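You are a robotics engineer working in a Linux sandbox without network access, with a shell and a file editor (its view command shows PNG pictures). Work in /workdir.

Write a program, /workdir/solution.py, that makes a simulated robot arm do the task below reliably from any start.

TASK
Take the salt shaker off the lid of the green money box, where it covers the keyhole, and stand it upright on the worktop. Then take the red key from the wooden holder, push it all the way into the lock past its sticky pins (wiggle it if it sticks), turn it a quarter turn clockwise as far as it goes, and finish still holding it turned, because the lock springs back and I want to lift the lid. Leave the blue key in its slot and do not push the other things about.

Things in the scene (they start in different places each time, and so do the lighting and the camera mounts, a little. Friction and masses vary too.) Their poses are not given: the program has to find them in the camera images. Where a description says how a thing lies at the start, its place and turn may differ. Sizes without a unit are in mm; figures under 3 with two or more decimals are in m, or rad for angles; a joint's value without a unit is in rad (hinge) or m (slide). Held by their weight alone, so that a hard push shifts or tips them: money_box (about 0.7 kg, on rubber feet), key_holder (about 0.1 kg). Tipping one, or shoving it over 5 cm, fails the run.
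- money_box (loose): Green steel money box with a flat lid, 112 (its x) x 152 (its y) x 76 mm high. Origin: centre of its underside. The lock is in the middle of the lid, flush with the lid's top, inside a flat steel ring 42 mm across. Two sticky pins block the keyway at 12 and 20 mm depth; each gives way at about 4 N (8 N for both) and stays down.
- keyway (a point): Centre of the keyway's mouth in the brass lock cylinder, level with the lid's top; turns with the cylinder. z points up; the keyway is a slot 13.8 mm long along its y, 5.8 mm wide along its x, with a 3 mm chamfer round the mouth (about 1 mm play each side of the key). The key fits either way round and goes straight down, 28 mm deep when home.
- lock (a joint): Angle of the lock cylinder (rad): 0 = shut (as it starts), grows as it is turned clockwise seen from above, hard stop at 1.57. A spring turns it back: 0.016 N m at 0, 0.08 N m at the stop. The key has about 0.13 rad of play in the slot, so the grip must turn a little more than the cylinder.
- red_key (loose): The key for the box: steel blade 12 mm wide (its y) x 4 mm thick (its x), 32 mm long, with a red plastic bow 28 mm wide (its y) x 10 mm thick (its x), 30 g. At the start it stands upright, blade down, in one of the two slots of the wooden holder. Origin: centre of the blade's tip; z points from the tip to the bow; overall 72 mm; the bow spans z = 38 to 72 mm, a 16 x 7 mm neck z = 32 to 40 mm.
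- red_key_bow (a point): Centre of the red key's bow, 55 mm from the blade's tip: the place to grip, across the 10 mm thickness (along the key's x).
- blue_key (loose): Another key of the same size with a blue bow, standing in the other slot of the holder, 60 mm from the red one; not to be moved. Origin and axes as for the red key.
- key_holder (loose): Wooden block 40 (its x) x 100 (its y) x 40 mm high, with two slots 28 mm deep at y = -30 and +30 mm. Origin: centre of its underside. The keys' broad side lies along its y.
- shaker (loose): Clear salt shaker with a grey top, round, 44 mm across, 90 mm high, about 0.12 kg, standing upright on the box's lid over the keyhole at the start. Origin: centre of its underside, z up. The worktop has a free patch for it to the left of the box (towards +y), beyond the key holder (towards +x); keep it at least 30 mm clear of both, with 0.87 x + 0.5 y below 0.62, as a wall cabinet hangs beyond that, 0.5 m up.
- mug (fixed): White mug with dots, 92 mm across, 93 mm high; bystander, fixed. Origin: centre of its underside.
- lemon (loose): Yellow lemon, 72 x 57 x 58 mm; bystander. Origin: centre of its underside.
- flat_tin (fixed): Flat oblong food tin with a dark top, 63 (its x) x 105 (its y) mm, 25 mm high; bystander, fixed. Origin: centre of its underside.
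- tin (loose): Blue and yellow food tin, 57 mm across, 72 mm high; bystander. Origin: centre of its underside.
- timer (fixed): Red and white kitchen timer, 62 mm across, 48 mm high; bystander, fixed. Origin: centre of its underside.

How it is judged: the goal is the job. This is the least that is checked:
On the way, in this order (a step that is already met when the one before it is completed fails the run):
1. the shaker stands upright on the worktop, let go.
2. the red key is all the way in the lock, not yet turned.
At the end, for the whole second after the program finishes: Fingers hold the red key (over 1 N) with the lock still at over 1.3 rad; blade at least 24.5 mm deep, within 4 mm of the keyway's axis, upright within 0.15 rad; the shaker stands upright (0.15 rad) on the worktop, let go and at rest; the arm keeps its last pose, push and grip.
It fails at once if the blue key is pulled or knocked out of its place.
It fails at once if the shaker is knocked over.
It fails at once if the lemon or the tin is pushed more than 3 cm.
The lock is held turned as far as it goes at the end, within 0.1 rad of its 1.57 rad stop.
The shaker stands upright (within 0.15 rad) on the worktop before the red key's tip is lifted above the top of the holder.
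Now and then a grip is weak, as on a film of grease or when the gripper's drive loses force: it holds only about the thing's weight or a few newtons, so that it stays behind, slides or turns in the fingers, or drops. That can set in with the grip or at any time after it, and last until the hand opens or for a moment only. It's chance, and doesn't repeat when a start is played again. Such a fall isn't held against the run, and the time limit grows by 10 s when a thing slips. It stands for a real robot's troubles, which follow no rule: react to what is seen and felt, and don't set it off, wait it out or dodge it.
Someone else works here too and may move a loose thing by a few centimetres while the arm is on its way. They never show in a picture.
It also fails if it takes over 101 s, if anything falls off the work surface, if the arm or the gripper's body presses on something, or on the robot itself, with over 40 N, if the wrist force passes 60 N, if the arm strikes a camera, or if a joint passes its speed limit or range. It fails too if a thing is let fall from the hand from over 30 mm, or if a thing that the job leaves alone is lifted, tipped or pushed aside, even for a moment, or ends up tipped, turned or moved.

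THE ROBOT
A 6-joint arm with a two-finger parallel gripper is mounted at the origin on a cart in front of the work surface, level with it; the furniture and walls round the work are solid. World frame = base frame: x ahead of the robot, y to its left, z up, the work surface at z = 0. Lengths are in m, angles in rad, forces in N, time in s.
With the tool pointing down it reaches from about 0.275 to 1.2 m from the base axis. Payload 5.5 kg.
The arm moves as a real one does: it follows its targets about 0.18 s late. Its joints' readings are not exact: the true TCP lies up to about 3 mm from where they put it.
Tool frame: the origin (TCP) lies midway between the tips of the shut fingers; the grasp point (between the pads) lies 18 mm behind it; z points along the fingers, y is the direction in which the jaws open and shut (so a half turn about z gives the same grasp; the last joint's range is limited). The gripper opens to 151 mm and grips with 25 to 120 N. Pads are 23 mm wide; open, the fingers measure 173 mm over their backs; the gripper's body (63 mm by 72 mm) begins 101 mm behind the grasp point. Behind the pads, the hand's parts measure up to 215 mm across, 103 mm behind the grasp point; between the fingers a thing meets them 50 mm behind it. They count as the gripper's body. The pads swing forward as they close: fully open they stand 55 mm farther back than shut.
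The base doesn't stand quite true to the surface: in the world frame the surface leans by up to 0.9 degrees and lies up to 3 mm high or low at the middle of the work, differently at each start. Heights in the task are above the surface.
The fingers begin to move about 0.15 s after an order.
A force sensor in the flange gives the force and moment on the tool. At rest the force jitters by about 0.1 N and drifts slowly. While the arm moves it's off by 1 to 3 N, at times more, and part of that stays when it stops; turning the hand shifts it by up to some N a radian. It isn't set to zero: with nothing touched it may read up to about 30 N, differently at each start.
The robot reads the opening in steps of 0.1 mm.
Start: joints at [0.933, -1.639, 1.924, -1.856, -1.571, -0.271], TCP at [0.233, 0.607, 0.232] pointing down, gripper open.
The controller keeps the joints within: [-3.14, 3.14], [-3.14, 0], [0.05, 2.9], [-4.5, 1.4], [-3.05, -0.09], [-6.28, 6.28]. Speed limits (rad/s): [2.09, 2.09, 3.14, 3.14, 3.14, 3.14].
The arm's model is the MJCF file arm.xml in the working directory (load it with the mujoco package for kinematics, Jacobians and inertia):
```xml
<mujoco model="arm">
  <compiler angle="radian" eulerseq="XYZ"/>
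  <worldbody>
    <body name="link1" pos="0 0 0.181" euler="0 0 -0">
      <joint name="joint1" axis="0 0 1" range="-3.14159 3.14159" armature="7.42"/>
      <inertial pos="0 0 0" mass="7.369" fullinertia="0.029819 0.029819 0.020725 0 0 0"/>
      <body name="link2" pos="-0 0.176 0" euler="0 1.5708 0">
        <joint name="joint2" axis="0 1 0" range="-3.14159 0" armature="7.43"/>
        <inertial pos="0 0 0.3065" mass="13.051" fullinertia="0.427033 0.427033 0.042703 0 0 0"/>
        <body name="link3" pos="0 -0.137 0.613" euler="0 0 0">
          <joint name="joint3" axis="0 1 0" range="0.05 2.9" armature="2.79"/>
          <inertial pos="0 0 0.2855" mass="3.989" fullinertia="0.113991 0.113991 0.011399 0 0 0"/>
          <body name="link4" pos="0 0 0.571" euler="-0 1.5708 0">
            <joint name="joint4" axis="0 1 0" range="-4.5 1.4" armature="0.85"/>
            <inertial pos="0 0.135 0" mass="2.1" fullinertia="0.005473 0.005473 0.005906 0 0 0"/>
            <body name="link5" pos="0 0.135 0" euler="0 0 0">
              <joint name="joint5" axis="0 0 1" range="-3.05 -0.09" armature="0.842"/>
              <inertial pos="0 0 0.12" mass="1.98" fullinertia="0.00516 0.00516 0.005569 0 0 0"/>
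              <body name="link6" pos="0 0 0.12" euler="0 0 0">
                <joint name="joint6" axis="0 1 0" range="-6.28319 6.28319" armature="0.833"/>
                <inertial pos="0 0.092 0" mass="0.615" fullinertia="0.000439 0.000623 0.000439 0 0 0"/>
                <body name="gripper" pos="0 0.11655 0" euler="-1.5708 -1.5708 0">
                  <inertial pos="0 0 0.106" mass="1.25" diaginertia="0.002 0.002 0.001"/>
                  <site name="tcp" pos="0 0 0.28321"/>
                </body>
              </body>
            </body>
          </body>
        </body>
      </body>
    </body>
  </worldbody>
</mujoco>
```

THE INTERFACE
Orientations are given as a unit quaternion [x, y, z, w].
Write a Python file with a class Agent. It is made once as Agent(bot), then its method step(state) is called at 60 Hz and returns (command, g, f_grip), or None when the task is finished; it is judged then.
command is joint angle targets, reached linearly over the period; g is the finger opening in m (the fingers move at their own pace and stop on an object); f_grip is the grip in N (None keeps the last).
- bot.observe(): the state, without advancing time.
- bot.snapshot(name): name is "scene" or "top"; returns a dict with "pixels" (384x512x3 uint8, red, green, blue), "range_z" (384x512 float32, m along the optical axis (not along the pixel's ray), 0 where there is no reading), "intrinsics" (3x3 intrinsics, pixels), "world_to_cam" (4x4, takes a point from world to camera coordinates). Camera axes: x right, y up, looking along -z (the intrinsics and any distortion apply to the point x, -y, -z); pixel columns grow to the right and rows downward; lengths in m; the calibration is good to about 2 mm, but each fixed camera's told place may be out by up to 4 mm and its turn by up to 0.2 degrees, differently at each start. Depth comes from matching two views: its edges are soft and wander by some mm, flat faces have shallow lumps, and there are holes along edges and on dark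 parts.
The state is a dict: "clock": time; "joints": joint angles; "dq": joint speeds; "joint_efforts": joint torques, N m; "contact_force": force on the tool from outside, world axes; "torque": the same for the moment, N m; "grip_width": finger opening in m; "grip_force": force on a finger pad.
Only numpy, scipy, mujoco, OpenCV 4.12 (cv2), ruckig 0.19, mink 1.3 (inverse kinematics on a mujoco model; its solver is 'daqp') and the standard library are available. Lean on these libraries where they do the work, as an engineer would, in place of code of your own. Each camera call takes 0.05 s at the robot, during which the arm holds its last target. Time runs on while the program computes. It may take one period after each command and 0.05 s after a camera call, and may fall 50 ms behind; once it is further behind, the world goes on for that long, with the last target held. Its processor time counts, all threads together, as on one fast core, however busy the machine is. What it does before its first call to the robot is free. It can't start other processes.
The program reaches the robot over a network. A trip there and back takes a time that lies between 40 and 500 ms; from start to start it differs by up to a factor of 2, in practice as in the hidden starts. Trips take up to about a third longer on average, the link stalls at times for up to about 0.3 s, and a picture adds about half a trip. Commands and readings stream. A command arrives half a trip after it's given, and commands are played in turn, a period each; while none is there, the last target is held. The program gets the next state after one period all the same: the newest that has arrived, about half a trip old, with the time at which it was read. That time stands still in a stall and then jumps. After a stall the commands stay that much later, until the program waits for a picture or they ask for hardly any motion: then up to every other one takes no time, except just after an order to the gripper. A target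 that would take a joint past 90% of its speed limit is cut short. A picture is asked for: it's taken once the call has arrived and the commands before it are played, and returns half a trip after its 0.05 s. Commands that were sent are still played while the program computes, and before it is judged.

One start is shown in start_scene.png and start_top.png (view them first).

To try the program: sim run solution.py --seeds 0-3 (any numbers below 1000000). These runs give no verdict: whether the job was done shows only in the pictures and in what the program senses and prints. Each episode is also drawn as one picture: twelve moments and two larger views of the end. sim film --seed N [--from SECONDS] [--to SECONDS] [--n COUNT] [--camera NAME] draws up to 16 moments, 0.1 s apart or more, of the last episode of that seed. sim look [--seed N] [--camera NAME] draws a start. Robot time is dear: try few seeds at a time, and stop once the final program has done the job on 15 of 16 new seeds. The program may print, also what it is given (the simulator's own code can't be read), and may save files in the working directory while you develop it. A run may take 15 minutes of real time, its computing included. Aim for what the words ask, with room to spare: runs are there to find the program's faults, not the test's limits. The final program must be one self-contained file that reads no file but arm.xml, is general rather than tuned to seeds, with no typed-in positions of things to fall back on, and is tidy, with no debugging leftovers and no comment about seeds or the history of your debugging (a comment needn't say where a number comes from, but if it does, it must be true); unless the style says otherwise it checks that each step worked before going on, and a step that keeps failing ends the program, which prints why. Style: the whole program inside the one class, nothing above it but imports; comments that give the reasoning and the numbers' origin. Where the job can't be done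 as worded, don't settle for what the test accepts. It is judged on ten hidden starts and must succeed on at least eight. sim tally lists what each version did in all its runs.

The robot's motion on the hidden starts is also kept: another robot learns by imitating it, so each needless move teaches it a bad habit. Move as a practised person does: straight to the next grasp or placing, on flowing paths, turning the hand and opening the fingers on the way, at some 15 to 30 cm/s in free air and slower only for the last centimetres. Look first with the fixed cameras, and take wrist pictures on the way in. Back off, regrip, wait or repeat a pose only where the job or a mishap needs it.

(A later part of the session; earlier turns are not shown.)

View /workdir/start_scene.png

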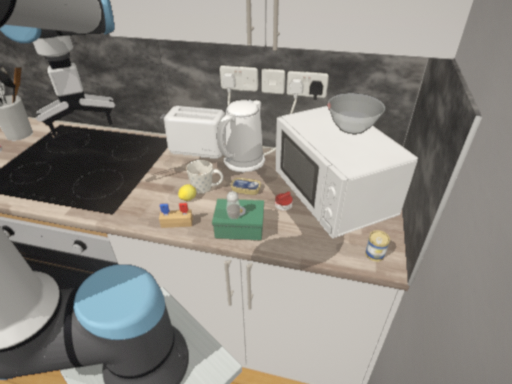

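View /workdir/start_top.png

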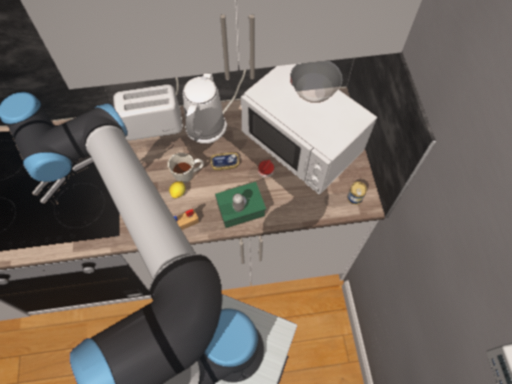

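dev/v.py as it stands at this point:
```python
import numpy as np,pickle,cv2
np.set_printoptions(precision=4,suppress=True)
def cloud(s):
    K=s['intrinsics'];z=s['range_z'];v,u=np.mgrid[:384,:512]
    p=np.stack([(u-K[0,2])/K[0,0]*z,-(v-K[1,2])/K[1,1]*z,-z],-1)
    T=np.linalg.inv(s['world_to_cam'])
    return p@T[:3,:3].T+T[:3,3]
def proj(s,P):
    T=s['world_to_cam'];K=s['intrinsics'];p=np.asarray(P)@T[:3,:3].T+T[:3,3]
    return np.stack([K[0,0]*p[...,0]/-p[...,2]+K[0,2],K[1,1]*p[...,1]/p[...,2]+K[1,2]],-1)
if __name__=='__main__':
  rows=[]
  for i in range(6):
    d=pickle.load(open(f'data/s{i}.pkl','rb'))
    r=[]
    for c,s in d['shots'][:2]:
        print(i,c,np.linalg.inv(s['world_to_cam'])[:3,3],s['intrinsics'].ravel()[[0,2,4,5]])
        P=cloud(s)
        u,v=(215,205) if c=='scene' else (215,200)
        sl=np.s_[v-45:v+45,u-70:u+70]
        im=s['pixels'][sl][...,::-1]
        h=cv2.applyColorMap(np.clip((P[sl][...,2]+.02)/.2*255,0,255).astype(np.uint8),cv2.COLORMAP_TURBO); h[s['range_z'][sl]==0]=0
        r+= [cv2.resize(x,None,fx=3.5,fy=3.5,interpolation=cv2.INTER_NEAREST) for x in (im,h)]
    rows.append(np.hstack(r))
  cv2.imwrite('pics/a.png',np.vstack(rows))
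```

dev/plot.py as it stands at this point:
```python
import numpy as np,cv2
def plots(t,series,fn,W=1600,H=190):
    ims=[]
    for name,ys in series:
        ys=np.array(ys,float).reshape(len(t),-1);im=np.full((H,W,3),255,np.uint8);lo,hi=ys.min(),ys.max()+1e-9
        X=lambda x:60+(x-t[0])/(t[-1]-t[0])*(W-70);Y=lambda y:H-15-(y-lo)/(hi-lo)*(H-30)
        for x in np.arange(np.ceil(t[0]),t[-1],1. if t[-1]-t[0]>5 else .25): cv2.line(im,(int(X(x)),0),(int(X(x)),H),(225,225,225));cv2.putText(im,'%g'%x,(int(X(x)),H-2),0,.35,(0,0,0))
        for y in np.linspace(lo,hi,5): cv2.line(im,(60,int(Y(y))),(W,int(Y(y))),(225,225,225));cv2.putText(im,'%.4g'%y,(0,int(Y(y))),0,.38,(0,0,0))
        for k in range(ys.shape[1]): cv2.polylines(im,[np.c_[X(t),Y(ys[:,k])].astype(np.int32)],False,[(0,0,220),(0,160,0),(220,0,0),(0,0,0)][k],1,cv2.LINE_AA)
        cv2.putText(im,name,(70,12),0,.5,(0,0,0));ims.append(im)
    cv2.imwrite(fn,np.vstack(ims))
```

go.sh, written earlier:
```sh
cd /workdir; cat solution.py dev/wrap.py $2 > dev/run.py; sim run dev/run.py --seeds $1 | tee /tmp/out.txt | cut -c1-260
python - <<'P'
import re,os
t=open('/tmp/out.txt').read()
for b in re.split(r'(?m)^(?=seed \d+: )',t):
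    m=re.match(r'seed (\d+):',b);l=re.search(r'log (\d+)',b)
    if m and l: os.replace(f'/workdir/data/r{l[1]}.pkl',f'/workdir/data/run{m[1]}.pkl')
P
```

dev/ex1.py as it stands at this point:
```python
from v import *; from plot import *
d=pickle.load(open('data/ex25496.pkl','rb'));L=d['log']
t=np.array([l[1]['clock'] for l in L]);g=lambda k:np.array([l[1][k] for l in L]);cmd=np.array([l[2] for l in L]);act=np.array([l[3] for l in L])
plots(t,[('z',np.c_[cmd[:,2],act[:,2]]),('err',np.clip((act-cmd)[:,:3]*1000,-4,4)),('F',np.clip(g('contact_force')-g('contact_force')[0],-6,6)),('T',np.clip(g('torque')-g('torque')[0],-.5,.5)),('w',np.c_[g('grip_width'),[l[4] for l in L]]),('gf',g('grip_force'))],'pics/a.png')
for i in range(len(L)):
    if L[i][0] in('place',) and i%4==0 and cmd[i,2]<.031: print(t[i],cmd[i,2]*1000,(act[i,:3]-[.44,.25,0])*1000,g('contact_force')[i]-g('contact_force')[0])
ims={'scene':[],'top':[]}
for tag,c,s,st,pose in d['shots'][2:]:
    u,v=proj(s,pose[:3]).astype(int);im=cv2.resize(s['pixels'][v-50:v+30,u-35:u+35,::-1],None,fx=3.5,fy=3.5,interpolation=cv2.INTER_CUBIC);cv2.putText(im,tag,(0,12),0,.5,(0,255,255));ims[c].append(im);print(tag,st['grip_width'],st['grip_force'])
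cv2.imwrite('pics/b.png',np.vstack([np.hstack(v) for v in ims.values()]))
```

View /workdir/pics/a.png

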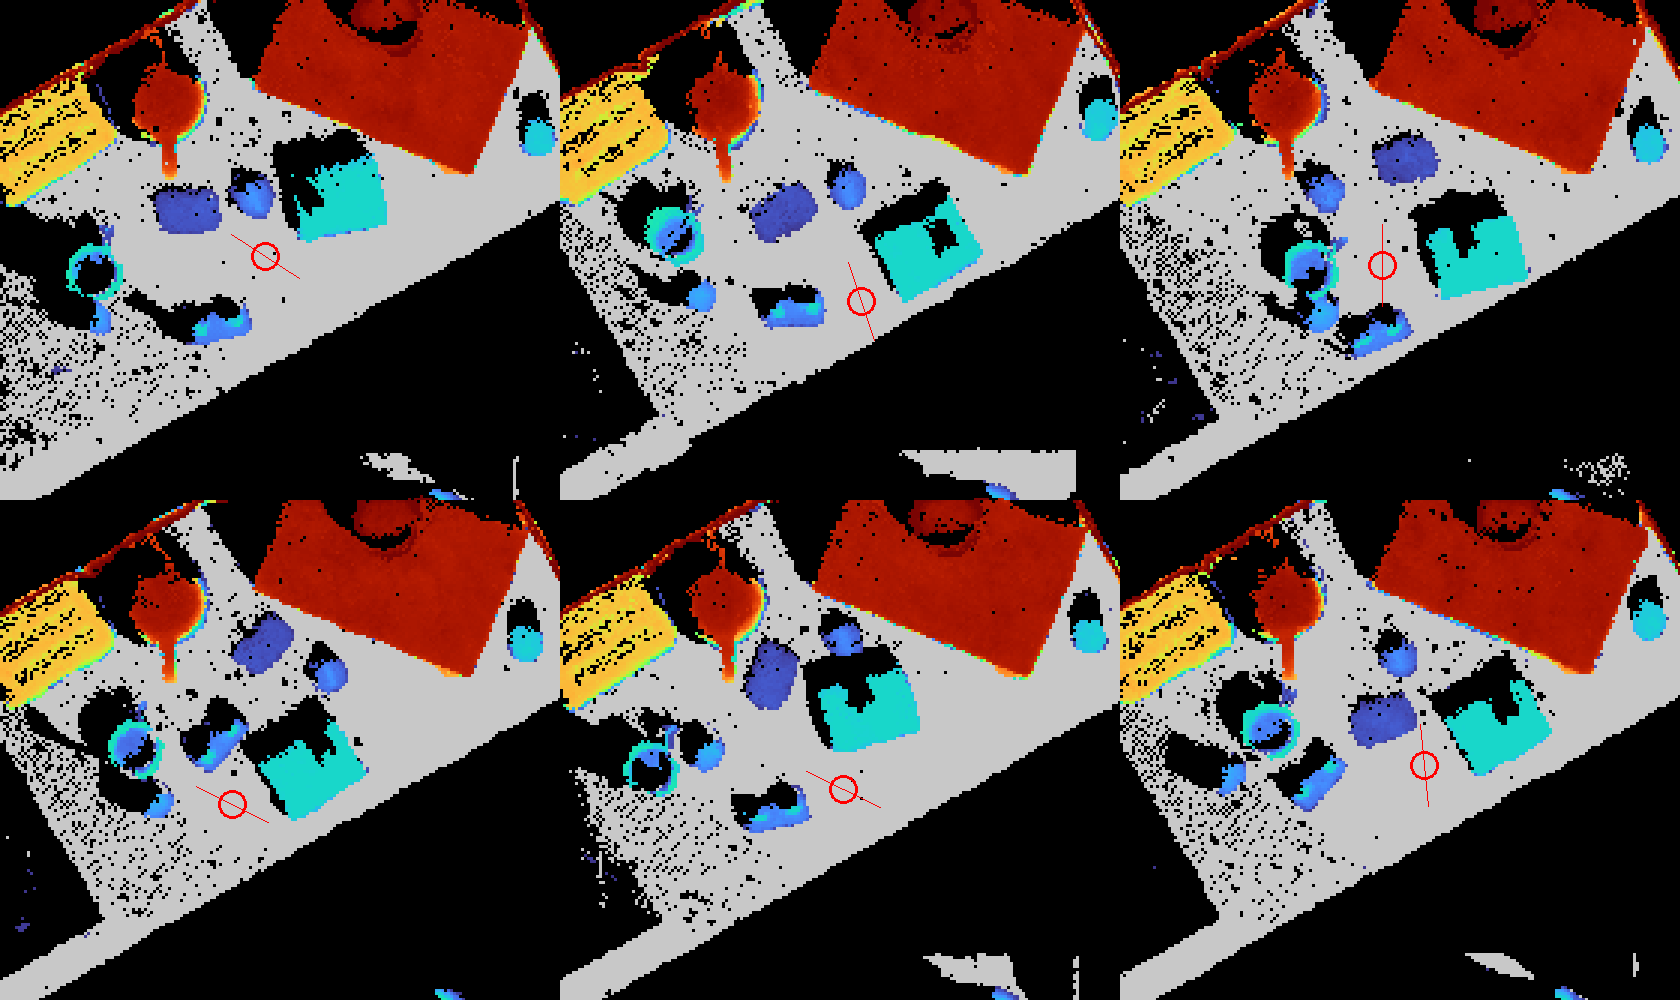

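```bash
cd /workdir; cat > dev/show.py <<'E'
from v import *; from plot import *; import sys
d=pickle.load(open(f'data/run{sys.argv[1]}.pkl','rb'));L=d['log']
t0,t1=(float(sys.argv[2]),float(sys.argv[3])) if len(sys.argv)>2 else (0,999)
L=[l for l in L if t0<=l[1]['clock']<=t1]
t=np.array([l[1]['clock'] for l in L]);g=lambda k:np.array([l[1][k] for l in L]);cmd=np.array([l[2] for l in L]);act=np.array([l[3] for l in L])
plots(t,[('z',np.c_[cmd[:,2],act[:,2]]),('xy',(cmd[:,:2]-cmd[-1,:2])*1000),('err',np.clip((act-cmd)[:,:3]*1000,-4,4)),('F',g('contact_force')-g('contact_force')[0]),('Tz',g('torque')[:,2]-g('torque')[0,2]),('yaw',np.c_[cmd[:,3],act[:,3]]),('w',g('grip_width')*1000),('gf',g('grip_force'))],'pics/a.png',H=150)
p=''
for l in L:
    if l[0]!=p: p=l[0];print('%.2f'%l[1]['clock'],p,end=' | ')
ims=[]
for tag,c,s,st,pose,x in d['shots'][2:]:
    u,v=proj(s,pose[:3]).astype(int);im=cv2.resize(s['pixels'][v-35:v+45,u-40:u+40,::-1],None,fx=5,fy=5,interpolation=cv2.INTER_CUBIC);cv2.putText(im,'%.1f'%st['clock'],(0,12),0,.5,(0,255,255));ims.append(im)
while len(ims)%4: ims.append(ims[0]*0)
cv2.imwrite('pics/b.png',np.vstack([np.hstack(ims[i:i+4]) for i in range(0,len(ims),4)]))
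E
bash dev/go.sh 0-2
```

```text
seed 0: ran (22.98 s, 0.21 s of it while the program computed)
  peaks (forces smoothed over 0.04 s; joint_speed as a share of its limit): {'wrist_N': 28.23, 'joint_speed': 0.45}
  printed:
    3.8 off [-7.7669 -3.3791  8.9424] box [566.5929 137.2736 205.622 ] shaker [545.1625 170.987 ] red [344.5175 357.9565] inhand 0
    12.1 off [-4.3636 -4.9555  9.8034] box [566.1712 137.3373 197.987 ] shaker [467.5 252.5] red [346.4733 361.8783] inhand 0
    16.5 off [-7.3418 -3.2238 10.8756] box [566.3135 137.3968 195.0728] shaker [467.5 252.5] red [346.4892 362.0642] inhand [ -1.2902 -46.9693  25.8815]
    insert 0.010458629408670816 [-6.2729 -1.4844 14.3458]
    Giving up: insert
    log 60333
seed 1: stopped at 101.01 s: out of time (101.01 s)
  peaks (forces smoothed over 0.04 s; joint_speed as a share of its limit): {'wrist_N': 26.26, 'joint_speed': 0.37}
  printed:
    3.9 off [0.2715 3.8494 1.5197] box [489.8843  90.1216 506.1646] shaker [487.6552  52.7957] red [389.2538 275.0191] inhand 0
    11.5 off [0.4318 1.881  0.9531] box [489.8109  89.844  506.8111] shaker [392.5 192.5] red [389.0488 274.3934] inhand 0
    15.3 off [-0.3654  2.824   2.2353] box [490.0609  90.0732 506.6828] shaker [392.5 192.5] red [391.4666 277.5707] inhand [ -2.4264 -43.5977  16.8041]
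seed 2: ran (19.88 s, 0.25 s of it while the program computed)
  peaks (forces smoothed over 0.04 s; joint_speed as a share of its limit): {'wrist_N': 25.18, 'joint_speed': 0.28}
  printed:
    3.8 off [-6.4495  3.7426 -0.508 ] box [471.6183 105.6013 256.7714] shaker [474.0938 113.0029] red [327.5598 294.9267] inhand 0
    11.9 off [-3.9357  1.0654  4.7831] box [471.6111 105.828  255.0817] shaker [462.5 262.5] red [327.5569 297.2454] inhand 0
    15.9 off [-6.9039  3.2237  6.1088] box [472.1899 105.615  249.5825] shaker [462.5 262.5] red [327.8764 298.0033] inhand [ -2.783  -45.599    8.6702]
    insert 5.444024672771053e-05 [-8.8801 -1.559  14.4563]
    Giving up: insert
    log 50444
seed 0 drawn, picture: /workdir/pics/film_11_0.png
seed 1 drawn, picture: /workdir/pics/film_11_1.png
seed 2 drawn, picture: /workdir/pics/film_11_2.png
3 run
```

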